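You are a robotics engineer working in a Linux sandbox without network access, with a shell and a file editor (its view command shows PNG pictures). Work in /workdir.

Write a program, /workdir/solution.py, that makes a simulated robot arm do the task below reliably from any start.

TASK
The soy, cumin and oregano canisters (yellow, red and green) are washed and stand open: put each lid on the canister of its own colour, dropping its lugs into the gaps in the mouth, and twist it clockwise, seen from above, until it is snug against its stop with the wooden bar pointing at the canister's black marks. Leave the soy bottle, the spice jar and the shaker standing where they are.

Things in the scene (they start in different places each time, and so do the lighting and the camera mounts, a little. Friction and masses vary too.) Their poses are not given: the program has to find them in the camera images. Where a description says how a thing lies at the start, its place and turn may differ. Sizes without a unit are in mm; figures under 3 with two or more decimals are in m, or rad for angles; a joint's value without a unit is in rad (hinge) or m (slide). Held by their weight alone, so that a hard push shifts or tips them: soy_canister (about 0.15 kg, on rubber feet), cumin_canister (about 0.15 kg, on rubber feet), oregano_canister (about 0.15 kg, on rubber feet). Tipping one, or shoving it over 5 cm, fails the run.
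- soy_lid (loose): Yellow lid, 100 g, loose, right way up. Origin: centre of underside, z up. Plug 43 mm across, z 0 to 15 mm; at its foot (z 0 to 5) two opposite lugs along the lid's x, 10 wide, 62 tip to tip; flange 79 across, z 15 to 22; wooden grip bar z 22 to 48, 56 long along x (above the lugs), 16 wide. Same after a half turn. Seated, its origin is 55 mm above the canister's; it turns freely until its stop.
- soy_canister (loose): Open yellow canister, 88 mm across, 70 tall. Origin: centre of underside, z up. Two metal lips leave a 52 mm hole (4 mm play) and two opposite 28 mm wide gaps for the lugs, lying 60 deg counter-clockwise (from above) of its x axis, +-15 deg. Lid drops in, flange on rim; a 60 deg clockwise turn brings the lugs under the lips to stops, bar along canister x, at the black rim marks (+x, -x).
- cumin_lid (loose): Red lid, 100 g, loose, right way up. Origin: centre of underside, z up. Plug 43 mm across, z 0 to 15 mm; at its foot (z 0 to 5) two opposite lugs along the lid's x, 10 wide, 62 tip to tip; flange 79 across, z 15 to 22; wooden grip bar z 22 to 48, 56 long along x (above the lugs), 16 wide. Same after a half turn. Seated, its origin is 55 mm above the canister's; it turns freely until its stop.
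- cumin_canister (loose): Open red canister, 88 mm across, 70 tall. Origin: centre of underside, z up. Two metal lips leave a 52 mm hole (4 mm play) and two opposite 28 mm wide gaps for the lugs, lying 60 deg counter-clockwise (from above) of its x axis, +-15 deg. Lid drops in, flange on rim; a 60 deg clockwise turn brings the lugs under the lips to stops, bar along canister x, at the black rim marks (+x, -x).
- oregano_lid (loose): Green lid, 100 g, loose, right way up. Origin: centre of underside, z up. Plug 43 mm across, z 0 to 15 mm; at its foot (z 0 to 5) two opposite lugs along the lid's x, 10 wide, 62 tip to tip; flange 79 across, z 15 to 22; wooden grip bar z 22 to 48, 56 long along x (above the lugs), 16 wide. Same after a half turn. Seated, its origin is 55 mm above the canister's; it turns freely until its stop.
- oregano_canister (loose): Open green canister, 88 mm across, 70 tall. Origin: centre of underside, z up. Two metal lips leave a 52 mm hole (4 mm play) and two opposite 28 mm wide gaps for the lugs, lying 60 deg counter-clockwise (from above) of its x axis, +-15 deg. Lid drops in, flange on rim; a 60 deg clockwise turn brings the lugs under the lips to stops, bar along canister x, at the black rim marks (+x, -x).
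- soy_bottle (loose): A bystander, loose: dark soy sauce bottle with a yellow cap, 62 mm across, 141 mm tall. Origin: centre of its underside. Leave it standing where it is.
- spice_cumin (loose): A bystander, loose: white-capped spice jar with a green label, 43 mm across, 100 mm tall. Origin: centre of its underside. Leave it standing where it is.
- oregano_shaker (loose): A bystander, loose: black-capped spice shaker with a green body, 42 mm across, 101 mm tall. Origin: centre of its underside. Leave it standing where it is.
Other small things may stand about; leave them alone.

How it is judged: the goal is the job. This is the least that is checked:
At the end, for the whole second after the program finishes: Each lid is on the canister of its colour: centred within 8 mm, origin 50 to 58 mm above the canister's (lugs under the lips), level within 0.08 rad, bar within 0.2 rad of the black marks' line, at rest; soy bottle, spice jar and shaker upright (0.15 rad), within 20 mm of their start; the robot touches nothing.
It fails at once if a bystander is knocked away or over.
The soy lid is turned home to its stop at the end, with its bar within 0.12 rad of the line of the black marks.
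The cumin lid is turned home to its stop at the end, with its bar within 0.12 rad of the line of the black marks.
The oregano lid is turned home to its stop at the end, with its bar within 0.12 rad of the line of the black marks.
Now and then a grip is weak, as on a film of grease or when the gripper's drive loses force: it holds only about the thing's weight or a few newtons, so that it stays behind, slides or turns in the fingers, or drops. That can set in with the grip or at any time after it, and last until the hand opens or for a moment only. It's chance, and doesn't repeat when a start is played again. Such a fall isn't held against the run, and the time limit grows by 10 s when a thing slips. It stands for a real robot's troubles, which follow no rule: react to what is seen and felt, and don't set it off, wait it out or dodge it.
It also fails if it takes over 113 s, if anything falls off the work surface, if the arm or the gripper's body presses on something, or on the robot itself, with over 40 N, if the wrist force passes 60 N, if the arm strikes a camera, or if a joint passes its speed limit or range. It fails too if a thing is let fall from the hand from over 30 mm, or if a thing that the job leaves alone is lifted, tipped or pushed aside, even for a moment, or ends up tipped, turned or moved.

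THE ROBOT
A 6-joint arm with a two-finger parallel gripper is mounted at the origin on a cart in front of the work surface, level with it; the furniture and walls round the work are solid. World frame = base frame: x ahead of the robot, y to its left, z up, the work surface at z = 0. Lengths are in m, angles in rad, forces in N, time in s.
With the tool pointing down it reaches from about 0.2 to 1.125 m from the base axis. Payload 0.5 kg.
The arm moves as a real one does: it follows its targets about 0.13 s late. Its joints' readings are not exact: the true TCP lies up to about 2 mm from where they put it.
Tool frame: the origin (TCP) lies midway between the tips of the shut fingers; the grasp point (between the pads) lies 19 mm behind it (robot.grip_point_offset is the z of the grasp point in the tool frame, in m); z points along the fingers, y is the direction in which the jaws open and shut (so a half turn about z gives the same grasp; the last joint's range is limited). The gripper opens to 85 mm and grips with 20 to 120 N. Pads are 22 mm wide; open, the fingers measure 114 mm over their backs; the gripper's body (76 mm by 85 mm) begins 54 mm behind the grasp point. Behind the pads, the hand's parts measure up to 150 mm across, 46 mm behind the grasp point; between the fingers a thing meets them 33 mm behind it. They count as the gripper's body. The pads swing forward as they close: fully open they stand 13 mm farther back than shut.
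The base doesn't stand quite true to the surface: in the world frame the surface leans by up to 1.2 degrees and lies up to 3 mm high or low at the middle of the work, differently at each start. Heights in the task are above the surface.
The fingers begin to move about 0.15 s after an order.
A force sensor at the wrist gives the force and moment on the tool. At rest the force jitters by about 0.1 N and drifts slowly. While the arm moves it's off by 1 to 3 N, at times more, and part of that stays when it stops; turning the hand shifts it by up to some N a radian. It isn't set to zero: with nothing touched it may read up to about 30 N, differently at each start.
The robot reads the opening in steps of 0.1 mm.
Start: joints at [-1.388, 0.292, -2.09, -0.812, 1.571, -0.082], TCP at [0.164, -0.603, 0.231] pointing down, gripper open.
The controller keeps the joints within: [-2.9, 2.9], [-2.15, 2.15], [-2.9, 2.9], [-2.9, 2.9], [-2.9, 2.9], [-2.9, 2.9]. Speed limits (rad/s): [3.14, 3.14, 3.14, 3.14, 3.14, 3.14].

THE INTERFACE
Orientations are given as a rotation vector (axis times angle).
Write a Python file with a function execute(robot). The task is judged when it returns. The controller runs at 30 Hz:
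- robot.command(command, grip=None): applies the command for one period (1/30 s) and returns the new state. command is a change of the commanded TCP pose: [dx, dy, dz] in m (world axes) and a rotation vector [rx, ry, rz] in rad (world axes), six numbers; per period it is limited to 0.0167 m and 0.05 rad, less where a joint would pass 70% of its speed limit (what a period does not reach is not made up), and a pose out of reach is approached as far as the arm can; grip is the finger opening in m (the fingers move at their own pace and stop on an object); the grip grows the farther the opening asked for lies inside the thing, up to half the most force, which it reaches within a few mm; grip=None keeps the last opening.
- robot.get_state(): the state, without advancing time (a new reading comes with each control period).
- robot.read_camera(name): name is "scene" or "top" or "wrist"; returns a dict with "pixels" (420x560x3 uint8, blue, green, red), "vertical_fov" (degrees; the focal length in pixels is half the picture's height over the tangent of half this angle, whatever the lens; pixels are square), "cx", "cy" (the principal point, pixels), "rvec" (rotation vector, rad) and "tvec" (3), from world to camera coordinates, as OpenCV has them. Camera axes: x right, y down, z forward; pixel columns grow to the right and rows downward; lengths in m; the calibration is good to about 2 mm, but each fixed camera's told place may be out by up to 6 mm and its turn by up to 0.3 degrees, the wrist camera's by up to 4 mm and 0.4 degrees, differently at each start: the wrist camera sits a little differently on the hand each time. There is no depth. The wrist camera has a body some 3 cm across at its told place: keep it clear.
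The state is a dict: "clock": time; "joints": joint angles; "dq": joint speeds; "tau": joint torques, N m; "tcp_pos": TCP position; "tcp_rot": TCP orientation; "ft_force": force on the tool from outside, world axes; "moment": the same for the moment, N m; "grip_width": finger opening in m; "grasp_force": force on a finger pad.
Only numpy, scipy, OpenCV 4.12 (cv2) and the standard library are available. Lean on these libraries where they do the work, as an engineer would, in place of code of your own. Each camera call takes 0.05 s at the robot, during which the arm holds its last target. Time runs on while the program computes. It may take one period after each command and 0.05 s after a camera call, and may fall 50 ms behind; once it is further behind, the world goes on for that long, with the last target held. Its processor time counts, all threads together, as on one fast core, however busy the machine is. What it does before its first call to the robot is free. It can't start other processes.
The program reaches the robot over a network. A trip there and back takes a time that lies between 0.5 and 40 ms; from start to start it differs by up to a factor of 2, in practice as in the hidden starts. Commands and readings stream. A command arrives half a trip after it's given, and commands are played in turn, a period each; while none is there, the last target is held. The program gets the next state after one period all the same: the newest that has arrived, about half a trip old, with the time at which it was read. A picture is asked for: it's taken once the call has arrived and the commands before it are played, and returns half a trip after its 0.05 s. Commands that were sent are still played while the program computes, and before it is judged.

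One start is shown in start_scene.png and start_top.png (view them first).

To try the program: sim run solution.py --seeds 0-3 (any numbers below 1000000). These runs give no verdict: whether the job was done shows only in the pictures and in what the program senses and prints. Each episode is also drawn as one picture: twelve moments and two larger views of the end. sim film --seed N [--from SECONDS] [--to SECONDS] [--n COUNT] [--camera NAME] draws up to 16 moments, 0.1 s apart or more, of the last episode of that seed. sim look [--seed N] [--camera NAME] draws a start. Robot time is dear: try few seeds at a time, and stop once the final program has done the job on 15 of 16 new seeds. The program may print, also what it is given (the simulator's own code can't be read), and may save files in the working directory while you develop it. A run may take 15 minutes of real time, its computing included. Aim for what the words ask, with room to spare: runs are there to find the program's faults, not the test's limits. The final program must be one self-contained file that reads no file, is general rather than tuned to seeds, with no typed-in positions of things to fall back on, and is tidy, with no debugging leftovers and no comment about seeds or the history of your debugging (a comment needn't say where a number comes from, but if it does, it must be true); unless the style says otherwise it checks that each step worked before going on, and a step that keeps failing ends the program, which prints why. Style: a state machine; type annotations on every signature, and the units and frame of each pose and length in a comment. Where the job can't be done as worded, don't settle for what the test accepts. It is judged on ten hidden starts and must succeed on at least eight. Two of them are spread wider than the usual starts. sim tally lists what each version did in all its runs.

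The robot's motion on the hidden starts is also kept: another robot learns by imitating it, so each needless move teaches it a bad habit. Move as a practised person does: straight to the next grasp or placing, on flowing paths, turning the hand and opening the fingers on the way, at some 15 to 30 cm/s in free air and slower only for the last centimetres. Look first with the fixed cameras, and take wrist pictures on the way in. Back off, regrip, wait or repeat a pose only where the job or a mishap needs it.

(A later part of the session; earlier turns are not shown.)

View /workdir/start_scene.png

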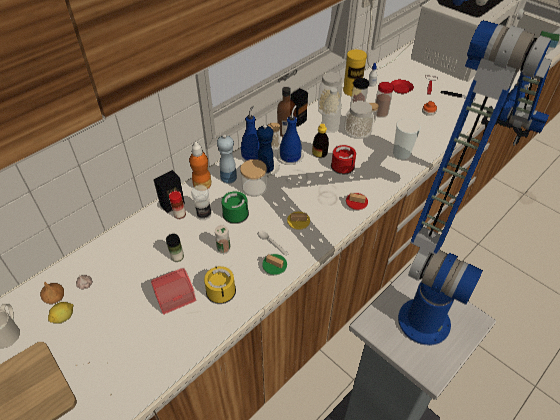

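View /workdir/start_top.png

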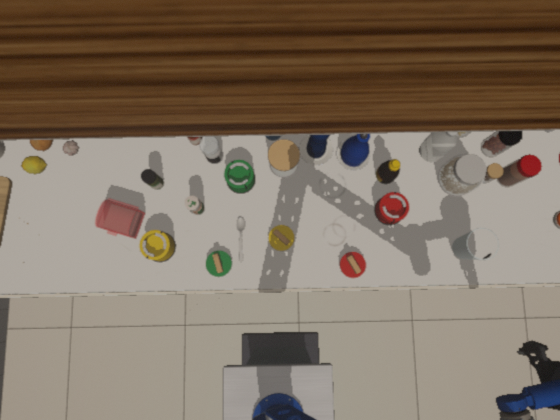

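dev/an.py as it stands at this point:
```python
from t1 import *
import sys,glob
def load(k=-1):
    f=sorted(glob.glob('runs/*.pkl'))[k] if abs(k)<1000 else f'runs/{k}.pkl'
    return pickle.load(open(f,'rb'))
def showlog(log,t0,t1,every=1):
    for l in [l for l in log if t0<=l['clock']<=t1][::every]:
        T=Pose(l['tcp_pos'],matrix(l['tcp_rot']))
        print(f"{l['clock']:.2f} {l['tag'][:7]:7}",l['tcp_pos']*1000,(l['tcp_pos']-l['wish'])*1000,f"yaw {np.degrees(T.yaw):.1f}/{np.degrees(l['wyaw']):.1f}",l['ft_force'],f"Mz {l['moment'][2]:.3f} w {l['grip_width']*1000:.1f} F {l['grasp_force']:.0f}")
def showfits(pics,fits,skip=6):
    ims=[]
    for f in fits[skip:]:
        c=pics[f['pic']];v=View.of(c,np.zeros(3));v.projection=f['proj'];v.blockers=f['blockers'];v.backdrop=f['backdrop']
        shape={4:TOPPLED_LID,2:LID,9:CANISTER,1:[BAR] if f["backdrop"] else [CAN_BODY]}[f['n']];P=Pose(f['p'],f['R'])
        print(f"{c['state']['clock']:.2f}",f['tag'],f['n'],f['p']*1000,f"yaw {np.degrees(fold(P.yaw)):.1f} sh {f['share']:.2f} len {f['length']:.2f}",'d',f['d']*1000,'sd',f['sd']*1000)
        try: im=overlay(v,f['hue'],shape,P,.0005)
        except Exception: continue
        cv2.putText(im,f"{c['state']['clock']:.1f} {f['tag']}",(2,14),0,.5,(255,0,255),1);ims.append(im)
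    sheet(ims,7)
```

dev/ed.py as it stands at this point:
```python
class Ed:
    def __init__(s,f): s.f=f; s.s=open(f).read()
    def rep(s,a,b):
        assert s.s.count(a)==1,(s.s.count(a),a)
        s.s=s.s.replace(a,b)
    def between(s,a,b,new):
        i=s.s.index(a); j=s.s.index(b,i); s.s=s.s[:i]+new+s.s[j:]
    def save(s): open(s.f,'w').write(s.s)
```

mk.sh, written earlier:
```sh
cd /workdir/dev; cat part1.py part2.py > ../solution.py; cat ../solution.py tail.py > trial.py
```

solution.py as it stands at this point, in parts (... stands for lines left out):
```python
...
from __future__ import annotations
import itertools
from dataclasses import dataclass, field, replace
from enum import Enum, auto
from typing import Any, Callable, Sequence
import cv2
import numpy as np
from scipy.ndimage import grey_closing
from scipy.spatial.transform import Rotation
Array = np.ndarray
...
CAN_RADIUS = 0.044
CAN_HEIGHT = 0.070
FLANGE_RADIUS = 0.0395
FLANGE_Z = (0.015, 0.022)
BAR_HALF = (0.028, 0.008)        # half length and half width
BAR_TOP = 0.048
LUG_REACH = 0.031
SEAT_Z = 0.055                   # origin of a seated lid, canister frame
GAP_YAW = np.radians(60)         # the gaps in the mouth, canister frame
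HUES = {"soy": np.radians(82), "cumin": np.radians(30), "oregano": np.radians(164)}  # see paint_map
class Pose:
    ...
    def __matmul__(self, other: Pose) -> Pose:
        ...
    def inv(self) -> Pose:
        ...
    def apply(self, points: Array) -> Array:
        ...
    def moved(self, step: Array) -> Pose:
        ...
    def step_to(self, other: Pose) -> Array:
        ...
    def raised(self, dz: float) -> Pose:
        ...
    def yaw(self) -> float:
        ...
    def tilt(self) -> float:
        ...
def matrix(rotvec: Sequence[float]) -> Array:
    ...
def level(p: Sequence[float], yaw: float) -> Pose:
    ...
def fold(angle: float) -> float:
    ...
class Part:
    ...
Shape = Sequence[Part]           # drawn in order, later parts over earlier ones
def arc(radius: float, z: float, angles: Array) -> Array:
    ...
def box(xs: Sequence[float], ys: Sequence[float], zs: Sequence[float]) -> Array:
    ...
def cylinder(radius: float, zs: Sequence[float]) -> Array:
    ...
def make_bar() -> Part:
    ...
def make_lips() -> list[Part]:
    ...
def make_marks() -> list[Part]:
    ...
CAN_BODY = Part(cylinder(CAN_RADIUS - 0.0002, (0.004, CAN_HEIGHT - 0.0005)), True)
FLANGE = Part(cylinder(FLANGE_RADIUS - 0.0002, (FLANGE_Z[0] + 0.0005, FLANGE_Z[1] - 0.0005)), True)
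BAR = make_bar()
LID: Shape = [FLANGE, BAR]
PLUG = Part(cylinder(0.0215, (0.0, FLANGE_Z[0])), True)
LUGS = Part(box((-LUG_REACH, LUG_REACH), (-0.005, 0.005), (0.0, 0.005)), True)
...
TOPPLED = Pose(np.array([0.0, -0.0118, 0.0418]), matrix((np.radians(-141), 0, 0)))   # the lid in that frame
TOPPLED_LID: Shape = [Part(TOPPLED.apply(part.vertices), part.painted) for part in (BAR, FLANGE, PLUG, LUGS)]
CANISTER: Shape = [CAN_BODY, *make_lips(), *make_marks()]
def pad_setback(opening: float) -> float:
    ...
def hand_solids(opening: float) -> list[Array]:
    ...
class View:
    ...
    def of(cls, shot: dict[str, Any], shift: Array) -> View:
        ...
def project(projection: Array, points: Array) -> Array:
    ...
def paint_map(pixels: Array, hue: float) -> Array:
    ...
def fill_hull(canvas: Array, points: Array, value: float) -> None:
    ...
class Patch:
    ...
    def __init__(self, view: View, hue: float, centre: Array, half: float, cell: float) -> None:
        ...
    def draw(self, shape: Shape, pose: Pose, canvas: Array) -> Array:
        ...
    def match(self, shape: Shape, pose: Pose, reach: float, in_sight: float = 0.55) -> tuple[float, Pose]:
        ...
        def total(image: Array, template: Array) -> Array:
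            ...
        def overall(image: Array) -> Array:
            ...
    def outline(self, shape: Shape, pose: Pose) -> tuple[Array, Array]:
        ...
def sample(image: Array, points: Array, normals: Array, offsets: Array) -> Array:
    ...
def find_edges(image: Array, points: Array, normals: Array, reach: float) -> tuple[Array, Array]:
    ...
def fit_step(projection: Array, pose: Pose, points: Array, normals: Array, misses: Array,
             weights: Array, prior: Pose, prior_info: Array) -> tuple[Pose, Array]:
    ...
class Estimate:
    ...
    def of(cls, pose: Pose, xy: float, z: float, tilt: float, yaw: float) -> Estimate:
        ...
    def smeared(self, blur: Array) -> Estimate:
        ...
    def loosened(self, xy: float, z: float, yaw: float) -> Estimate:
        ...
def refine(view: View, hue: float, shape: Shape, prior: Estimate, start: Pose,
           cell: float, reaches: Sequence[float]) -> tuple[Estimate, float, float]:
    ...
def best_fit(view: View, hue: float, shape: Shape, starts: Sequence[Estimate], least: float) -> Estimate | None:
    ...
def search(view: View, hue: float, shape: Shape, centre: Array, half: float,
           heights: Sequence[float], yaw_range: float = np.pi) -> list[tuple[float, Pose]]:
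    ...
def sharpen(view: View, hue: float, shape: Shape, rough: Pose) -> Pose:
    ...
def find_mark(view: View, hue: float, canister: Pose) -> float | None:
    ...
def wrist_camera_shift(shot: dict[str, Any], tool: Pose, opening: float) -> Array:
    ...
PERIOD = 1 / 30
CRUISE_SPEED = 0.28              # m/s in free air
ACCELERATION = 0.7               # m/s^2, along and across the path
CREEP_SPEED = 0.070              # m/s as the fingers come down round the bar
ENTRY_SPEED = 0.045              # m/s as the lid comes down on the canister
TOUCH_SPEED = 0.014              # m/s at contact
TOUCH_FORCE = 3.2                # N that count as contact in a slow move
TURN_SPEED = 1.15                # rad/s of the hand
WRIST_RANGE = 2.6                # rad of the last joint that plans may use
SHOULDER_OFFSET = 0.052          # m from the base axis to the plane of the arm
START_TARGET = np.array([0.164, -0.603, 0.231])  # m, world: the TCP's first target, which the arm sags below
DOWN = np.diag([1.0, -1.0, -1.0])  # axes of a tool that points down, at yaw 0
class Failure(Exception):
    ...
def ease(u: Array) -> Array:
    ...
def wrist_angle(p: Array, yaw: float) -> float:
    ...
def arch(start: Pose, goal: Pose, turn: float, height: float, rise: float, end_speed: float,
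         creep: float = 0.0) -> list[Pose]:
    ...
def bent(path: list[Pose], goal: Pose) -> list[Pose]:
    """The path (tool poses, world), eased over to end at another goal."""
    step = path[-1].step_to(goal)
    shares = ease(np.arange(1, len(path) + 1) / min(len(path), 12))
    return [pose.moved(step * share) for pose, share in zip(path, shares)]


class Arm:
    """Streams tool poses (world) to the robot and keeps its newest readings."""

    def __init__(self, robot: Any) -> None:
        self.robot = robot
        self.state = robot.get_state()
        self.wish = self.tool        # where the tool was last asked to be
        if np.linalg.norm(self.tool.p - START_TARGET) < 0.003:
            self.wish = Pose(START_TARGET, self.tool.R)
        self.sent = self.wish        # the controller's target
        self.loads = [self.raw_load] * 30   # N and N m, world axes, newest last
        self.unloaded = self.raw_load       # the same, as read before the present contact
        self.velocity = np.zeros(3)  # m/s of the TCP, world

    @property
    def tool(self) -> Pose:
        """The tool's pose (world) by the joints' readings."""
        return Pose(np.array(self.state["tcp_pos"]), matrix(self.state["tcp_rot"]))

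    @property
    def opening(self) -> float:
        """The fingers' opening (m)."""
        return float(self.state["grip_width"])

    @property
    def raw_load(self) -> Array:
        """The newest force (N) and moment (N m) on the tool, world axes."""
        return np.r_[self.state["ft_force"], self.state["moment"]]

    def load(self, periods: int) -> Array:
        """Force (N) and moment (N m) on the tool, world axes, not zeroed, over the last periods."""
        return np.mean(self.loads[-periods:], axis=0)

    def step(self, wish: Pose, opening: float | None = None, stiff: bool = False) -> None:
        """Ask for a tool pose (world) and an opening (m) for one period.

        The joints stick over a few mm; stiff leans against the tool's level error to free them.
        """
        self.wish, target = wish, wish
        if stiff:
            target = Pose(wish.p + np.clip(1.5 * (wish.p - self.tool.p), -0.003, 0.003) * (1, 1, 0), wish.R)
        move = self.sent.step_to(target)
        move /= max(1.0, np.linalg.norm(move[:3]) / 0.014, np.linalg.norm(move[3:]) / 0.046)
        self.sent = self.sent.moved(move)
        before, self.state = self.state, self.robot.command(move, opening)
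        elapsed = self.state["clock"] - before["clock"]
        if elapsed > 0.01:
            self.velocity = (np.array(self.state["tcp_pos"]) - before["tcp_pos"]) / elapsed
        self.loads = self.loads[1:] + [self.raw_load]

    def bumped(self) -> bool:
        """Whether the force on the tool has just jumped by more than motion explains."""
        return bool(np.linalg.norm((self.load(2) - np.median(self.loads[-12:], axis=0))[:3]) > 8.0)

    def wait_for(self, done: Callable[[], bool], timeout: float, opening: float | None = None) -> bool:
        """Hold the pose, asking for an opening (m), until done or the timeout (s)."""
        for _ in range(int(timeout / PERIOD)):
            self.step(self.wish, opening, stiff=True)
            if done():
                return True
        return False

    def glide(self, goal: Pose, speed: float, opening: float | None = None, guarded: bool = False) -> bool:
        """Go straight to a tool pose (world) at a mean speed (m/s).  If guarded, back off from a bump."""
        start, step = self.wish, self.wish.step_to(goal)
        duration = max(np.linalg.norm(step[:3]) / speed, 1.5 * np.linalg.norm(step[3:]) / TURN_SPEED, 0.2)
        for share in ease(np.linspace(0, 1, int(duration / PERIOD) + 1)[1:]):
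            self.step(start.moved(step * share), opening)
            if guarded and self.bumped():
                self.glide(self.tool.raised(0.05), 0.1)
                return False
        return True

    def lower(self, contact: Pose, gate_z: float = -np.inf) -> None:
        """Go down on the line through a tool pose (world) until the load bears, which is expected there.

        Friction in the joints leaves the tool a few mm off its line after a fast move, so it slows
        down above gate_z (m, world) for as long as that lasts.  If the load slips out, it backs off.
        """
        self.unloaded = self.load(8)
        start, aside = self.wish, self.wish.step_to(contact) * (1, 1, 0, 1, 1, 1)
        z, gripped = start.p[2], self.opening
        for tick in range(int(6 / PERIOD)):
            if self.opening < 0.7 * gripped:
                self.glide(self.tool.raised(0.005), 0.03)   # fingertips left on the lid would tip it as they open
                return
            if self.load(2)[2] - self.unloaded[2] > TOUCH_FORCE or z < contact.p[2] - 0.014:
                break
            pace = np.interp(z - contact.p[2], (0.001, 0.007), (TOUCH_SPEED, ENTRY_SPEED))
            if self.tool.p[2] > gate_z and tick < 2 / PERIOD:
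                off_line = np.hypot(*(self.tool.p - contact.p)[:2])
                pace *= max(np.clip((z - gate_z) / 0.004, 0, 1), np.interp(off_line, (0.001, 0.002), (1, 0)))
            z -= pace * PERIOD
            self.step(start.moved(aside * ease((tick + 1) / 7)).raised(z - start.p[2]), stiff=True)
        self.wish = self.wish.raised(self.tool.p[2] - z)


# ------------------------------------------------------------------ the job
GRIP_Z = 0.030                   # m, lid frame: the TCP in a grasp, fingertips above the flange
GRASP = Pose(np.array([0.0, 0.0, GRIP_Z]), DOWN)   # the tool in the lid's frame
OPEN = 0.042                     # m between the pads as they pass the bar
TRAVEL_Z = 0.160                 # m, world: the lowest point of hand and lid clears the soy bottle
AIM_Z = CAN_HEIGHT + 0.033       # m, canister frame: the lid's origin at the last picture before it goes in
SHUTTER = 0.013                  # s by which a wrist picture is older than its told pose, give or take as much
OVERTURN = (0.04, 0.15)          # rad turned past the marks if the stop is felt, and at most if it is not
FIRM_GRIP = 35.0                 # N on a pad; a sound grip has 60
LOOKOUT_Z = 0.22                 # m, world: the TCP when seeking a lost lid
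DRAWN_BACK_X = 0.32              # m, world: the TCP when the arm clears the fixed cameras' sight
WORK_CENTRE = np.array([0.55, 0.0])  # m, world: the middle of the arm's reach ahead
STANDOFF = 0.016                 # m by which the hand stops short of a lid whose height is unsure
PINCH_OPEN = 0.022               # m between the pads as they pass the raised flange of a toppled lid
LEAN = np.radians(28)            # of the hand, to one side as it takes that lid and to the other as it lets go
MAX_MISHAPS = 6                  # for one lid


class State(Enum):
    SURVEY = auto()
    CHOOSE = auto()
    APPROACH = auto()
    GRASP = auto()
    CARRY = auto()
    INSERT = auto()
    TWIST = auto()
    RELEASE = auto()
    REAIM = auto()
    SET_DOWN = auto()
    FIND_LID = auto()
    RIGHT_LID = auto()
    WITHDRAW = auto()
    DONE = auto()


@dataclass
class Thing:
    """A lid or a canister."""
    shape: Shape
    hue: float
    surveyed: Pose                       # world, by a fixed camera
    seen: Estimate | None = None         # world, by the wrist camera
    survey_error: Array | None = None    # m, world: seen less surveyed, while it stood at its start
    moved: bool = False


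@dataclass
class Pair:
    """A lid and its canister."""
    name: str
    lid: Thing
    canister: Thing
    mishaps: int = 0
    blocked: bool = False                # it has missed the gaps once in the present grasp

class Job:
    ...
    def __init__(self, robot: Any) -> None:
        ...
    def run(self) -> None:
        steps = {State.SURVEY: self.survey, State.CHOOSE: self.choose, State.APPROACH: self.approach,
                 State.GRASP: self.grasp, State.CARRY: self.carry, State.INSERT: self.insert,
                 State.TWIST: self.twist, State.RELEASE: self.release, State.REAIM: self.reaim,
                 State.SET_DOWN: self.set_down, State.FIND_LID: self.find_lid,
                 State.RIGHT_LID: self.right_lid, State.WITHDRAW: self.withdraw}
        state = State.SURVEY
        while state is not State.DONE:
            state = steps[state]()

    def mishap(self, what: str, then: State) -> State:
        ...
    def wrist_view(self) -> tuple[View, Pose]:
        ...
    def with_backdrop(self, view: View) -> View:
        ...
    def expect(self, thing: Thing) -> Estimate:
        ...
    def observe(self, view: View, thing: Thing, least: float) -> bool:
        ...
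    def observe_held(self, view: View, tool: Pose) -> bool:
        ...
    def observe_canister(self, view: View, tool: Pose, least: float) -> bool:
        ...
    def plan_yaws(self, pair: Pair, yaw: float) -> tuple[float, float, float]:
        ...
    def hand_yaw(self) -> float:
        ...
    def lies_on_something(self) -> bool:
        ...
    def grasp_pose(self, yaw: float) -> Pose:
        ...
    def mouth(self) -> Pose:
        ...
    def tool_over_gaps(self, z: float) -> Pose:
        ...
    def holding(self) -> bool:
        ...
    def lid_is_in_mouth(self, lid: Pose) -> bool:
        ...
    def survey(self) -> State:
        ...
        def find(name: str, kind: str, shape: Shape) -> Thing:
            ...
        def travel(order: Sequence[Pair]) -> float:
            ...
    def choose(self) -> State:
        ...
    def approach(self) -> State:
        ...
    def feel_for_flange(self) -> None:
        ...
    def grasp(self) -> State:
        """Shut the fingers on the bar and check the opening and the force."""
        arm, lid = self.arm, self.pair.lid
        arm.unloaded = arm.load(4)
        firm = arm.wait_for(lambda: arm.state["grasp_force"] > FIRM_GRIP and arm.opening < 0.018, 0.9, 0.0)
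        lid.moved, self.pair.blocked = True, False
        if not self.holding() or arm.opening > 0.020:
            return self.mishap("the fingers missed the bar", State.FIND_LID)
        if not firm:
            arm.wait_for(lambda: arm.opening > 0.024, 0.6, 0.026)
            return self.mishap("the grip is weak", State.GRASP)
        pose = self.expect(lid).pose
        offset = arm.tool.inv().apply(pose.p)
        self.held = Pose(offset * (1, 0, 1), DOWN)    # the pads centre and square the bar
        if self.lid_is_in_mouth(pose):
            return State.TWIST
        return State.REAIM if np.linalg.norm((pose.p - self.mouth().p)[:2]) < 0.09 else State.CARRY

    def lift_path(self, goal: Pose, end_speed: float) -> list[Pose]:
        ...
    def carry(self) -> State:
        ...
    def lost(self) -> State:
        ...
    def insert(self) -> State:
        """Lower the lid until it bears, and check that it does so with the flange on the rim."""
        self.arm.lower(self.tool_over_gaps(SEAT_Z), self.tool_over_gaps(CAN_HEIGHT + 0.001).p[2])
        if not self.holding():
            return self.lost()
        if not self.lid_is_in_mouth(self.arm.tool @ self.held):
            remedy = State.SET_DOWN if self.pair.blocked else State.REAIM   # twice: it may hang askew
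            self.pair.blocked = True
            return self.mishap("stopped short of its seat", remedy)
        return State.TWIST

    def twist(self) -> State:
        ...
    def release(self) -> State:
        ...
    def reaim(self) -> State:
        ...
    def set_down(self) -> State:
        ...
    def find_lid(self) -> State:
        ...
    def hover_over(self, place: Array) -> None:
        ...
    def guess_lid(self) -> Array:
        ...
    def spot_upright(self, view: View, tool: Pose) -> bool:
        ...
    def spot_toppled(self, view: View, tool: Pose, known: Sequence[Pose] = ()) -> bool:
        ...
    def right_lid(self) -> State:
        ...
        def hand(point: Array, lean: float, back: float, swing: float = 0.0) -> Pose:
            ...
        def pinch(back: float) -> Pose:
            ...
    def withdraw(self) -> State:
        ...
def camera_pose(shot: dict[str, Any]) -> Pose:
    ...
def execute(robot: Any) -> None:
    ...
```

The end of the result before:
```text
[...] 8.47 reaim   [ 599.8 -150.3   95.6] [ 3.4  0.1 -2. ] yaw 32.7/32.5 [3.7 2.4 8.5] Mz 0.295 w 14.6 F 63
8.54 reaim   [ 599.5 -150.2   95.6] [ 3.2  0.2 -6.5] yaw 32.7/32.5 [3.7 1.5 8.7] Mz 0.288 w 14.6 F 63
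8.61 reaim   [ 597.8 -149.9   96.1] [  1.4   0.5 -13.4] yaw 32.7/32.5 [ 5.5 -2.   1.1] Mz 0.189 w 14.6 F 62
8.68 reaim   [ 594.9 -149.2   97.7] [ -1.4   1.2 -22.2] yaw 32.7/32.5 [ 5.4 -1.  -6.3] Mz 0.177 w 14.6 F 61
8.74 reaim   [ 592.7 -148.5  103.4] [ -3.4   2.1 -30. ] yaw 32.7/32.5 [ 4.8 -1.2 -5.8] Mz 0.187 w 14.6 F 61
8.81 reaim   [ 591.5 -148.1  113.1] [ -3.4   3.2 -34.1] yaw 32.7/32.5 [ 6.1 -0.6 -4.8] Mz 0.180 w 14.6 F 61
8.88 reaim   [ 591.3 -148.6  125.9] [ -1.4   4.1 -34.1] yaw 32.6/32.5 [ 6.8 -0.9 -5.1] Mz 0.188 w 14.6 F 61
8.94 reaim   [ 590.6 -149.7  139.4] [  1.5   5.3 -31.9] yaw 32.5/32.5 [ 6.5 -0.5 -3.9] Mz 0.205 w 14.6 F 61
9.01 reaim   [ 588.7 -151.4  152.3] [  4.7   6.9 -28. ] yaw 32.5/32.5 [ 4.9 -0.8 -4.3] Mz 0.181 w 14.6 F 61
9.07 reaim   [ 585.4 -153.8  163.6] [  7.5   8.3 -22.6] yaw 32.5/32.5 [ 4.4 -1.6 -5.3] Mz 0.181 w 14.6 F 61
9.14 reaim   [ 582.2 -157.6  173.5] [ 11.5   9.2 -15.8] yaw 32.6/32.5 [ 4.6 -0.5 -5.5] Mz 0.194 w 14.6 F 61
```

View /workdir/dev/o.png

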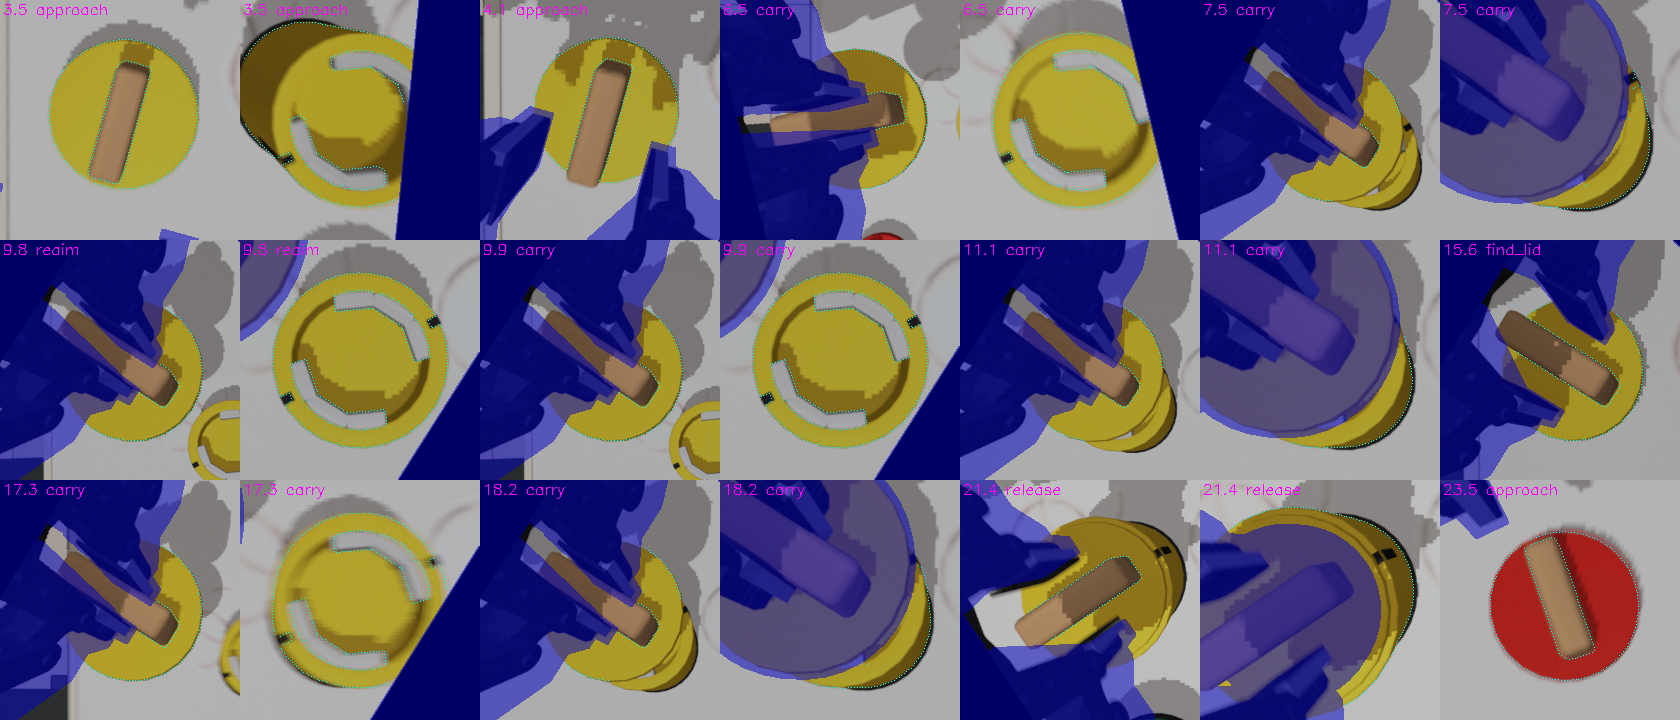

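```bash
cd /workdir/dev; cat > t11.py <<'EOF'
from an import *
np.set_printoptions(precision=2,suppress=True,linewidth=200)
log,pics,fits=load()
for t0,t1 in ((8.2,8.62),(11.6,12.3),(18.7,19.9),(28.0,29)):
    L=[l for l in log if t0<=l['clock']<=t1]
    b=np.mean([np.r_[l['ft_force'],l['moment']] for l in L[:3]],0)
    for l in L[::1 if t1<13 else 2]:
        R=matrix(l['tcp_rot'])@DOWN;d=np.r_[l['ft_force'],l['moment']]-b
        print(f"{l['clock']:.2f}",l['tag'][:4],l['tcp_pos']*1000,R.T@(l['tcp_pos']-l['wish'])*1000,'F',R.T@d[:3],'M',R.T@d[3:]*1000,'tilt',np.degrees(R[2,:2]))
    print()
for f in fits:
    if f['n']==2 and f['tag'] in('carry','reaim'):
        s=pics[f['pic']]; print(round(s['state']['clock'],1), s['state']['grip_width'])
EOF
python3 t11.py
```

```text
Traceback (most recent call last):
  File "/workdir/dev/t11.py", line 8, in <module>
    R=matrix(l['tcp_rot'])@DOWN;d=np.r_[l['ft_force'],l['moment']]-b
                           ^^^^
NameError: name 'DOWN' is not defined
```

```bash
cd /workdir/dev; sed -i 's/@DOWN/@np.diag([1,-1,-1])/' t11.py; python3 t11.py
```

```text
8.21 inse [ 596.07 -149.66  102.87] [0.16 0.8  5.82] F [-0.15  0.16  0.11] M [-19.58   7.53 -12.47] tilt [0.09 0.05]
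8.24 inse [ 596.3  -149.74  101.29] [0.31 0.61 5.74] F [ 0.28 -0.33 -0.38] M [  9.55 -15.8   15.51] tilt [0.08 0.06]
8.28 inse [ 596.56 -149.83   99.83] [0.48 0.4  5.77] F [-0.13  0.17  0.27] M [10.03  8.28 -3.04] tilt [0.09 0.05]
8.31 inse [ 596.86 -149.93   98.47] [0.68 0.14 5.91] F [ 0.32 -0.58  0.17] M [ 9.91  4.85 18.2 ] tilt [0.11 0.03]
8.34 inse [ 597.17 -150.12   97.21] [ 0.84 -0.19  6.15] F [ 0.1  -0.52  0.18] M [ 11.35 -16.7   14.72] tilt [ 0.13 -0.01]
8.38 inse [ 597.91 -150.26   96.45] [ 1.41 -0.72  6.89] F [0.08 2.14 7.19] M [ 450.92 -154.46   72.72] tilt [ 0.28 -0.07]
8.41 inse [ 598.89 -150.31   96.1 ] [ 2.23 -1.3   7.2 ] F [ 0.49  3.01 10.77] M [ 670.05 -344.6    90.7 ] tilt [ 0.49 -0.19]
8.44 reai [ 599.6  -150.29   95.78] [ 2.77 -1.64 -0.8 ] F [ 0.34  3.16 14.52] M [ 788.79 -469.85  107.77] tilt [ 0.65 -0.29]
8.47 reai [ 599.8  -150.28   95.64] [ 2.93 -1.73 -2.  ] F [ 0.56  3.67 13.6 ] M [ 787.79 -448.84  100.73] tilt [ 0.73 -0.34]
8.51 reai [ 599.81 -150.29   95.66] [ 2.91 -1.74 -3.85] F [ 0.51  3.46 12.77] M [ 750.52 -422.2   123.25] tilt [ 0.73 -0.35]
8.54 reai [ 599.55 -150.22   95.59] [ 2.7  -1.52 -6.52] F [ 0.08  2.92 13.78] M [ 680.18 -449.92   96.81] tilt [ 0.67 -0.29]
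8.57 reai [ 598.82 -150.07   95.72] [ 2.15 -1.01 -9.74] F [-0.45  1.05 10.95] M [ 319.28 -278.12   47.65] tilt [ 0.56 -0.16]
8.61 reai [ 597.75 -149.93   96.09] [  1.33  -0.34 -13.45] F [-0.41 -0.91  6.11] M [-24.66 -42.92   8.22] tilt [ 0.37 -0.01]

11.60 inse [ 597.04 -150.46  113.19] [ 0.47 -0.28  6.72] F [-0.28 -0.09 -0.04] M [ -1.37 -20.05   2.09] tilt [ 0.14 -0.04]
11.63 inse [ 596.48 -150.27  111.6 ] [0.09 0.18 6.63] F [ 0.43 -0.05  0.04] M [10.11  3.75 -2.88] tilt [ 0.13 -0.03]
11.67 inse [ 595.98 -150.1   109.95] [-0.25  0.59  6.49] F [-0.15  0.14 -0.  ] M [-8.74 16.3   0.77] tilt [ 0.11 -0.01]
11.70 inse [ 595.73 -150.02  108.33] [-0.42  0.8   6.37] F [ 0.08 -0.15  0.24] M [12.25 25.73 -3.65] tilt [0.1  0.01]
11.73 inse [ 595.81 -150.04  106.74] [-0.37  0.74  6.28] F [0.52 0.49 0.17] M [  6.32  10.46 -37.92] tilt [0.08 0.03]
11.77 inse [ 596.05 -150.13  105.15] [-0.2   0.54  6.19] F [-0.16 -1.15  0.3 ] M [-28.19 -16.36  -2.81] tilt [0.08 0.04]
11.80 inse [ 596.17 -150.17  103.45] [-0.13  0.45  5.99] F [-0.15 -0.9   0.5 ] M [-9.76  2.97  0.3 ] tilt [0.06 0.06]
11.83 inse [ 596.35 -150.23  101.82] [-0.01  0.3   5.86] F [ 0.19 -0.54  0.58] M [-24.86   2.49  -7.26] tilt [0.05 0.07]
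11.87 inse [ 596.58 -150.31  100.33] [0.15 0.11 5.87] F [-0.   -0.32  0.  ] M [ -8.03 -17.41  19.48] tilt [0.05 0.07]
11.90 inse [ 596.9  -150.42   98.97] [ 0.36 -0.16  6.01] F [ 0.19 -0.07  0.42] M [-21.28   2.52   6.67] tilt [0.07 0.05]
11.93 inse [ 597.19 -150.52   97.69] [ 0.56 -0.4   6.22] F [ 0.14 -1.07 -0.33] M [-40.48 -36.83  -5.54] tilt [0.1  0.01]
11.97 inse [ 597.38 -150.62   96.53] [ 0.68 -0.59  6.56] F [-0.77  0.4   6.07] M [262.41 -71.08  43.28] tilt [ 0.14 -0.05]
12.00 inse [ 598.2  -150.75   96.1 ] [ 1.33 -1.15  7.63] F [0.87 2.43 9.84] M [ 596.8  -347.52   79.87] tilt [ 0.29 -0.2 ]
12.03 set_ [ 598.9  -150.84   95.76] [ 1.83 -1.56 -1.02] F [ 0.49  2.77 12.61] M [ 770.42 -484.17  130.56] tilt [ 0.44 -0.33]
12.07 set_ [ 598.01 -151.14   94.39] [ 0.9  -1.34 -3.28] F [-1.69 -2.04 -1.85] M [-73.15 257.46  11.25] tilt [ 0.28 -0.3 ]
12.10 set_ [ 597.   -150.74   93.82] [ 0.26 -0.47 -5.68] F [ 0.52 -0.03  0.53] M [  6.9  103.49  -9.37] tilt [ 0.16 -0.2 ]
12.13 set_ [ 596.24 -150.57   93.19] [-0.29  0.06 -8.96] F [-0.11 -1.69 -0.95] M [-69.33  29.64  -9.17] tilt [ 0.03 -0.04]
12.17 set_ [ 595.29 -150.17   92.69] [ -0.86   0.86 -12.85] F [ 1.05  0.47 -1.  ] M [ 34.49 -39.54  -8.22] tilt [-0.14  0.17]
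12.20 set_ [ 594.34 -149.89   92.96] [ -1.47   1.53 -16.74] F [ 0.01 -0.24 -0.66] M [  1.68  19.02 -13.62] tilt [-0.28  0.34]
12.23 set_ [ 593.57 -149.62   94.28] [ -1.93   2.1  -20.34] F [ 0.01 -0.48 -1.41] M [-13.19 -25.74  10.37] tilt [-0.38  0.46]
12.27 set_ [ 592.82 -149.35   96.57] [ -2.37   2.66 -23.72] F [ 0.13 -1.21 -1.07] M [-20.32 -25.08   3.1 ] tilt [-0.46  0.55]
12.30 set_ [ 591.99 -149.08   99.77] [ -2.88   3.25 -26.95] F [-0.17 -0.78 -1.49] M [-20.92  -6.8    3.63] tilt [-0.52  0.63]

18.70 inse [ 595.52 -150.66  111.07] [-0.16  0.3   5.65] F [-0.3  -0.16  0.31] M [-15.46   7.18   2.96] tilt [0.08 0.1 ]
18.77 inse [ 596.16 -150.87  108.26] [ 0.27 -0.23  5.84] F [ 0.1  -0.19 -0.27] M [ 2.4   0.39 -6.46] tilt [0.11 0.06]
18.83 inse [ 596.92 -151.14  105.9 ] [ 0.78 -0.87  6.48] F [ 0.35 -0.2  -0.06] M [-29.11 -37.07  -2.82] tilt [ 0.18 -0.03]
18.90 inse [ 596.59 -151.03  103.19] [ 0.57 -0.6   6.29] F [-0.61 -0.1   0.22] M [-37.75  -2.55 -10.32] tilt [ 0.21 -0.07]
18.97 inse [ 595.42 -150.62  100.14] [-0.21  0.37  6.25] F [-0.31  0.25 -0.18] M [ 3.14 25.59 11.63] tilt [ 0.18 -0.03]
19.03 inse [ 595.02 -150.48   97.11] [-0.48  0.71  6.22] F [-0.24  0.24 -0.17] M [ 15.92  11.66 -15.84] tilt [0.15 0.01]
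19.10 inse [ 595.28 -150.57   93.89] [-0.31  0.5   6.  ] F [-0.58  0.54  0.38] M [  5.5    6.66 -16.76] tilt [0.12 0.05]
19.17 inse [ 595.53 -150.66   90.63] [-0.15  0.29  5.51] F [-0.5  -0.69  0.52] M [-21.26  29.06  -1.49] tilt [0.09 0.08]
19.23 inse [ 595.91 -150.9    87.82] [ 0.04 -0.12  4.63] F [-0.57 -0.21  0.15] M [ -1.02 128.76  -6.59] tilt [0.09 0.05]
19.30 inse [ 596.27 -151.11   85.59] [ 0.23 -0.49  3.72] F [-0.63 -0.39  0.65] M [-23.3  161.33   8.08] tilt [ 0.1 -0. ]
19.37 inse [ 595.94 -150.98   83.75] [ 0.02 -0.2   2.84] F [-0.84  0.01  0.1 ] M [-11.78  62.28   5.75] tilt [ 0.11 -0.01]
19.43 inse [ 596.23 -151.05   83.26] [ 0.24 -0.43  3.28] F [-3.14  3.67 10.53] M [633.66 625.32   6.11] tilt [ 0.21 -0.14]
19.50 twis [ 596.3  -151.07   83.24] [ 0.27 -0.47 -0.02] F [-3.49  4.62 12.68] M [853.92 816.08  38.12] tilt [ 0.26 -0.19]
19.57 twis [ 596.36 -151.05   83.23] [ 0.32 -0.46 -0.03] F [-1.42  2.79  9.16] M [459.42 318.65  58.79] tilt [ 0.26 -0.19]
19.63 twis [ 596.41 -151.1    83.21] [ 0.34 -0.5  -0.05] F [ 0.15 -0.27  5.24] M [ -74.85 -110.37   62.74] tilt [ 0.27 -0.19]
19.70 twis [ 596.39 -151.11   83.2 ] [ 0.32 -0.45 -0.06] F [-0.09 -0.39  5.53] M [-112.2    29.73   50.17] tilt [ 0.27 -0.18]
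19.77 twis [ 596.36 -151.12   83.19] [ 0.29 -0.38 -0.07] F [-0.92  0.58  5.33] M [-64.09 158.94  63.94] tilt [ 0.27 -0.17]
19.83 twis [ 596.35 -151.12   83.19] [ 0.29 -0.31 -0.07] F [-0.88  0.24  6.04] M [-42.4  155.01  36.88] tilt [ 0.28 -0.15]
19.90 twis [ 596.37 -151.11   83.19] [ 0.33 -0.24 -0.07] F [0.07 0.22 6.17] M [-71.3   31.88  54.5 ] tilt [ 0.3  -0.12]

28.02 inse [643.32 303.91 111.13] [-0.2   1.34  6.55] F [ 0.01 -0.15  0.44] M [-3.03  1.86 -9.9 ] tilt [0.16 0.01]
28.08 inse [643.19 303.86 106.74] [-0.29  1.47  5.16] F [ 0.04  0.09 -0.16] M [11.33 -0.8   4.6 ] tilt [0.06 0.17]
28.15 inse [643.44 303.95 103.19] [-0.16  1.25  4.61] F [ 0.9  -0.27 -0.05] M [-4.62 -4.62  6.41] tilt [0.03 0.21]
28.22 inse [643.83 304.1  100.19] [0.06 0.89 4.51] F [ 0.63 -0.93 -0.17] M [-13.44  -5.2   -5.  ] tilt [0.04 0.2 ]
28.28 inse [644.38 304.32  97.69] [0.38 0.38 5.  ] F [0.14 0.29 0.47] M [ 15.1   -8.36 -28.58] tilt [0.07 0.14]
28.35 inse [645.06 304.58  95.55] [ 0.77 -0.25  5.86] F [ 0.63 -0.15  0.16] M [  0.31 -14.64 -20.42] tilt [0.14 0.04]
28.42 inse [645.85 304.88  93.66] [ 1.22 -0.98  6.76] F [1.29 0.34 1.  ] M [37.84  3.52 -4.61] tilt [ 0.22 -0.09]
28.48 inse [646.32 304.73  91.91] [ 1.16 -1.49  7.19] F [-0.17 -0.97  0.81] M [-52.11 162.67  -6.57] tilt [ 0.25 -0.27]
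28.55 inse [644.69 304.13  88.9 ] [0.27 0.01 6.96] F [ 0.08 -0.37  0.37] M [-14.88   1.67  -5.98] tilt [ 0.2 -0.2]
28.62 inse [643.48 303.68  85.65] [-0.41  1.13  5.63] F [ 0.44 -0.18  0.21] M [36.94 18.37  3.47] tilt [ 0.14 -0.1 ]
28.68 inse [643.31 303.62  82.41] [-0.51  1.29  3.69] F [ 0.98 -0.53  0.13] M [-17.93   1.56  24.26] tilt [0.08 0.01]
28.75 inse [642.84 303.44  79.17] [-0.77  1.73  1.4 ] F [0.13 0.98 2.32] M [ -3.59 -12.58  24.64] tilt [-0.03  0.17]
28.82 twis [644.32 304.04  78.99] [ 0.09  0.39 -0.04] F [-0.4   2.3   8.12] M [262.72 255.59 -27.81] tilt [ 0.08 -0.  ]
28.88 twis [644.88 304.24  79.  ] [ 0.38 -0.12 -0.03] F [0.51 0.41 4.88] M [-21.17  38.98  -4.77] tilt [ 0.1  -0.03]
28.95 twis [644.92 304.31  79.02] [ 0.46 -0.11 -0.02] F [1.42 0.26 4.36] M [ -30.47 -154.62   42.87] tilt [ 0.11 -0.04]

6.5 0.014605
7.5 0.014605
9.8 0.014605
9.9 0.014605
11.1 0.014605
17.3 0.014605
18.2 0.014605
26.7 0.014605
27.6 0.014605
35.5 0.014605
36.4 0.014605
```

```bash
cd /workdir/dev; cat > t12.py <<'EOF'
from an import *
import itertools
np.set_printoptions(precision=1,suppress=True,linewidth=200)
for fn in sorted(glob.glob('runs/*.pkl')):
    log,pics,fits=pickle.load(open(fn,'rb'))
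    gs=[(k,list(g)) for k,g in itertools.groupby(log,lambda l:l['tag'])]
    out=[]
    for i,(k,g) in enumerate(gs[:-1]):
        if k!='insert' or len(g)<12: continue
        R=matrix(g[-1]['tcp_rot'])@np.diag([1,-1,-1])
        M=np.array([R.T@l['moment'] for l in g]);M-=np.median(M[2:12],0)
        F=np.array([R.T@l['ft_force'] for l in g]);F-=np.median(F[2:12],0)
        z=np.array([l['tcp_pos'][2] for l in g]);z=(z-z[-1])*1000
        e=np.array([R.T@(l['tcp_pos']-l['wish']) for l in g])*1000
        if gs[i+1][0]!='twist':
            x=(-M[-1,1]-.2*F[-1,0])/F[-1,2];y=(M[-1,0]-.2*F[-1,1])/F[-1,2]
            out.append(f'BLOCK at {x*1000:.0f},{y*1000:.0f} e {e[-3,:2]}');continue
        s=(z>2.5)&(z<14)
        if not s.any(): continue
        fx=-M[s,1]/.2;fy=M[s,0]/.2;j=np.argmax(np.hypot(fx,fy))
        out.append(f'rub {fx[j]:+.1f},{fy[j]:+.1f} e {e[s][j,:2]}' if np.hypot(fx[j],fy[j])>.45 else f'free ex {e[s,0].min():.1f}..{e[s,0].max():.1f}')
    print(fn[5:-4],' | '.join(out))
EOF
python3 t12.py
```

```text
922016415 free ex -0.8..-0.1
922040437 free ex -1.6..-0.6 | free ex -0.8..-0.4 | free ex -0.8..-0.3
922043922 free ex -1.8..1.4 | free ex -0.2..-0.1 | free ex -0.2..-0.1
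922074958 free ex -0.3..-0.3 | free ex -0.5..-0.0 | free ex -0.3..0.3
922075256 free ex -0.5..-0.2 | free ex -0.5..-0.2 | free ex -0.4..-0.3
922077209 free ex -0.1..0.3 | free ex -0.4..-0.3 | free ex -0.1..0.3
922077638 free ex -0.3..0.1 | free ex -0.3..0.2 | free ex -0.6..0.2
922090738 
922090823 
922093209 
922096853 free ex -0.3..-0.1 | free ex -0.4..0.0
922108241 free ex -0.3..0.4 | free ex -0.2..-0.1 | free ex -0.5..-0.1
922108329 free ex 0.5..0.6 | free ex -0.3..0.1 | free ex -0.4..-0.2
922108694 free ex -0.3..-0.1 | free ex -0.5..-0.4 | free ex -0.4..0.1
922109606 free ex 0.4..0.7 | free ex 0.5..0.5 | rub +0.1,+0.7 e [ 1.  -0.4]
922113807 free ex -0.4..0.3 | free ex -0.4..-0.4 | free ex -0.3..-0.1
922114546 free ex -1.0..-0.9 | free ex -0.4..-0.1 | free ex -0.4..0.5
922114876 free ex -0.5..-0.4 | free ex -0.4..0.3 | free ex -0.4..-0.1
922116572 free ex 0.9..1.1 | free ex -1.4..-1.4 | free ex -0.6..-0.3
922120602 free ex -0.3..0.2 | free ex -0.2..-0.1 | free ex -0.4..-0.2
922122225 free ex -0.1..0.1 | free ex -0.4..-0.3 | free ex -0.4..0.1
922122853 free ex -0.3..-0.2 | free ex -0.3..0.2 | free ex -0.5..-0.2
922124424 rub -0.8,+0.0 e [-0.5 -0.4] | free ex -0.4..-0.4 | rub -0.8,-0.1 e [-0.1 -0.3]
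922151765 rub +0.1,+0.5 e [-0.1  0.5] | free ex -0.0..-0.0 | rub -0.9,+0.1 e [-0.2 -0.1]
922159352 free ex -0.4..0.1 | free ex -0.2..-0.1 | free ex -0.3..0.5
922178281 
922180030 free ex -0.6..0.4
922180105 
922189446 free ex 0.5..1.1 | free ex -0.7..0.6
922208285 
922216085 
922217516 
922222105 free ex -0.7..0.4 | BLOCK at 49,-3 e [0.3 0.1] | rub -0.9,-0.1 e [-0.3  0.2] | free ex -0.1..0.1
922240839 free ex -0.2..1.4
922241652 free ex -0.5..0.2
922259866 free ex -0.7..0.3 | free ex 0.3..0.3 | free ex -0.2..0.2
922261088 free ex -0.1..0.5 | free ex 0.1..0.3 | free ex -0.6..0.5
922322312 BLOCK at 25,4 e [ 0.9 -0.2] | BLOCK at 21,17 e [ 0.6 -0.4] | rub -0.8,-0.0 e [ 0.1 -0.3] | rub -0.8,-0.3 e [ 1.1 -1.5] | free ex -0.6..-0.3
```

```bash
cd /workdir/dev; cat > t13.py <<'EOF'
from an import *
np.set_printoptions(precision=2,suppress=True,linewidth=200)
A=[];B=[];C=[];D=[]
for fn in sorted(glob.glob('runs/*.pkl'))[7:]:
    log,pics,fits=pickle.load(open(fn,'rb'))
    for i,f in enumerate(fits[:-1]):
        g=fits[i+1]
        if f['tag']=='release' and g['tag']=='release' and f['pic']==g['pic']:
            s=pics[f['pic']]['state'];R=matrix(s['tcp_rot'])@np.diag([1,-1,-1])
            A.append(np.r_[R.T@(f['p']-g['p'])*1000-[0,0,55], R.T@(g['p']-s['tcp_pos'])*1000,R.T@(f['p']-s['tcp_pos'])*1000])
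        if f['tag']=='carry' and f['share']>.75:
            s=pics[f['pic']]['state'];R=matrix(s['tcp_rot'])@np.diag([1,-1,-1])
            if f['n']==9: (B if f['length']<.15 else C).append(R.T@f['d'][:3]*1000)
            else: D.append(R.T@f['d'][:3]*1000)
for n,X in zip(('release lid-can, can-tcp, lid-tcp','near can','far can','held'),(A,B,C,D)):
    X=np.array(X);print(n,len(X),np.median(X,0),1.48*np.median(abs(X-np.median(X,0)),0))
c=pics[0];P=Pose(np.ravel(c['tvec']),matrix(c['rvec'])).inv();s=c['state'];T=Pose(s['tcp_pos'],matrix(s['tcp_rot']));m=T.inv()@P;print(m.p,m.R)
EOF
python3 t13.py
```

```text
release lid-can, can-tcp, lid-tcp 71 [ -0.    -0.52   0.2    0.08   1.01 -82.74  -0.04   0.42 -27.91] [0.93 0.79 1.85 1.53 0.84 2.1  1.1  0.55 3.23]
near can 41 [-0.02 -0.01  0.09] [0.69 0.8  0.31]
far can 103 [-0.18 -0.1   0.07] [1.13 1.36 1.47]
held 158 [-0.02  0.01  0.25] [0.26 0.08 0.69]
[ 0.07 -0.01 -0.14] [[-0.   -0.96 -0.27]
 [ 1.   -0.    0.  ]
 [-0.   -0.27  0.96]]
```

```bash
cd /workdir/dev; cat > e13.py <<'EOF'
from ed import Ed
e=Ed('part2.py')
e.rep("    blocked: bool = False                # it has missed the gaps once in the present grasp\n","    blocked: int = 0                     # times the lid has missed the gaps in the present grasp\n")
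e.rep("lid.moved, self.pair.blocked = True, False","lid.moved, self.pair.blocked = True, 0")
e.rep("""            remedy = State.SET_DOWN if self.pair.blocked else State.REAIM   # twice: it may hang askew
            self.pair.blocked = True
            return self.mishap("stopped short of its seat", remedy)
        return State.TWIST
""","""            remedies = (State.EASE_IN, State.REAIM, State.EASE_IN, State.SET_DOWN)
            self.pair.blocked += 1
            return self.mishap("stopped short of its seat", remedies[(self.pair.blocked - 1) % len(remedies)])
        return State.TWIST

    def ease_in(self) -> State:
        \"\"\"Shift a lid that has caught on the mouth's edge away from the side on which it bears.\"\"\"
        arm, canister = self.arm, self.pair.canister
        load = arm.load(2) - arm.unloaded
        too_high = (self.mouth().inv() @ arm.tool @ self.held).p[2] - CAN_HEIGHT
        if abs(too_high) > 0.008 or load[2] < TOUCH_FORCE:
            return State.REAIM
        tipping = load[3:] - np.cross((0.0, 0.0, -SENSOR_HEIGHT), load[:3])
        touch = np.array([-tipping[1], tipping[0]]) / load[2]     # m, world axes: from the lid's axis
        shift = np.r_[-EASE_STEP * touch / max(np.linalg.norm(touch), 0.01), too_high]
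        canister.seen = replace(canister.seen, pose=Pose(canister.seen.pose.p + shift, canister.seen.pose.R))
        arm.glide(self.tool_over_gaps(CAN_HEIGHT + 0.006), 0.014)
        return State.INSERT
""")
e.rep("    INSERT = auto()\n","    INSERT = auto()\n    EASE_IN = auto()\n")
e.rep("""                 State.TWIST: self.twist, State.RELEASE: self.release, State.REAIM: self.reaim,
                 State.SET_DOWN: self.set_down, State.FIND_LID: self.find_lid,
""","""                 State.EASE_IN: self.ease_in, State.TWIST: self.twist, State.RELEASE: self.release,
                 State.REAIM: self.reaim, State.SET_DOWN: self.set_down, State.FIND_LID: self.find_lid,
""")
e.rep("OVERTURN = (","SENSOR_HEIGHT = 0.20             # m from a held lid's underside up to the force sensor\nEASE_STEP = 0.0025               # m by which a lid that has caught on the mouth is shifted\nOVERTURN = (")
e.rep("MAX_MISHAPS = 6 ","MAX_MISHAPS = 8 ")
e.save()
EOF
python3 e13.py; sh mk.sh; cat trial.py > bias.py; cat >> bias.py <<'EOF'
_carry=Job.carry; _n=[0]
def carry(self):
    r=_carry(self)
    if r is State.INSERT and self.pair.blocked==0 and not getattr(self.pair,'biased',0):
        self.pair.biased=1
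        d=[(0,0.005),(-0.0042,0),(0.0025,-0.0042)][_n[0]]; _n[0]+=1
        c=self.pair.canister; R=self.mouth().R@matrix((0,0,GAP_YAW))
        c.seen=replace(c.seen,pose=Pose(c.seen.pose.p+R@np.r_[d,0],c.seen.pose.R)); print('  BIAS',d)
    return r
Job.carry=carry
_ease=Job.ease_in
def ease_in(self):
    p=self.mouth().p; r=_ease(self); print('  shift',(self.mouth().R@matrix((0,0,GAP_YAW))).T@(self.mouth().p-p)*1000); return r
Job.ease_in=ease_in
EOF
cd ..; sim run dev/trial.py --seeds 112 | grep -v drawn;  sim run dev/bias.py --seeds 111 | grep -v drawn
```

```text
seed 112: ran (34.49 s, 0.91 s of it while the program computed)
  peaks (forces smoothed over 0.04 s; joint_speed as a share of its limit): {'wrist_N': 28.36, 'joint_speed': 0.43}
  printed:
    soy lid: stopped short of its seat
      [7.49] insert -> EASE_IN  seat err [ 2.43  1.22 17.92]
      [8.79] insert -> TWIST  seat err [-0.43 -0.87  1.24]
    soy lid: home, bar -0.013 rad from the marks
    cumin lid: the grip has gone weak
    cumin lid: stopped short of its seat
      [20.18] insert -> EASE_IN  seat err [ 2.46  0.78 15.02]
      [21.54] insert -> TWIST  seat err [-0.13 -0.15  1.42]
    cumin lid: home, bar +0.053 rad from the marks
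      [29.73] insert -> TWIST  seat err [-0.13 -0.31  1.95]
    oregano lid: home, bar -0.014 rad from the marks
    all three lids are home
      WEAK at 15.48 in carry 0.27s after grip until 15.62 set_down lastF 8
    saved /workdir/dev/runs/922343727.pkl
1 run
seed 111: ran (37.5 s, 0.71 s of it while the program computed)
  peaks (forces smoothed over 0.04 s; joint_speed as a share of its limit): {'wrist_N': 12.91, 'joint_speed': 0.44}
  printed:
      BIAS (0, 0.005)
      [7.23] insert -> TWIST  seat err [ 0.71  0.14 -3.21]
    cumin lid: home, bar +0.043 rad from the marks
      BIAS (-0.0042, 0)
    soy lid: stopped short of its seat
      [17.20] insert -> EASE_IN  seat err [ 1.01 -0.56 14.55]
      shift [ 1.59 -1.93 -0.45]
    soy lid: stopped short of its seat
      [18.50] insert -> REAIM  seat err [-0.16 -1.58 14.45]
      [21.36] insert -> TWIST  seat err [ 0.76 -0.29  0.73]
    soy lid: home, bar -0.017 rad from the marks
      BIAS (0.0025, -0.0042)
    oregano lid: stopped short of its seat
      [30.26] insert -> EASE_IN  seat err [ 0.49  0.69 14.5 ]
      shift [-2.23 -1.14 -0.5 ]
      [31.56] insert -> TWIST  seat err [-1.01 -0.86  1.21]
    oregano lid: is 0.09 rad short of its stop
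    oregano lid: home, bar -0.014 rad from the marks
    all three lids are home
      WEAK at 8.23 in insert 3.38s after grip until 8.77 insert lastF 11
    saved /workdir/dev/runs/922352295.pkl
1 run
```

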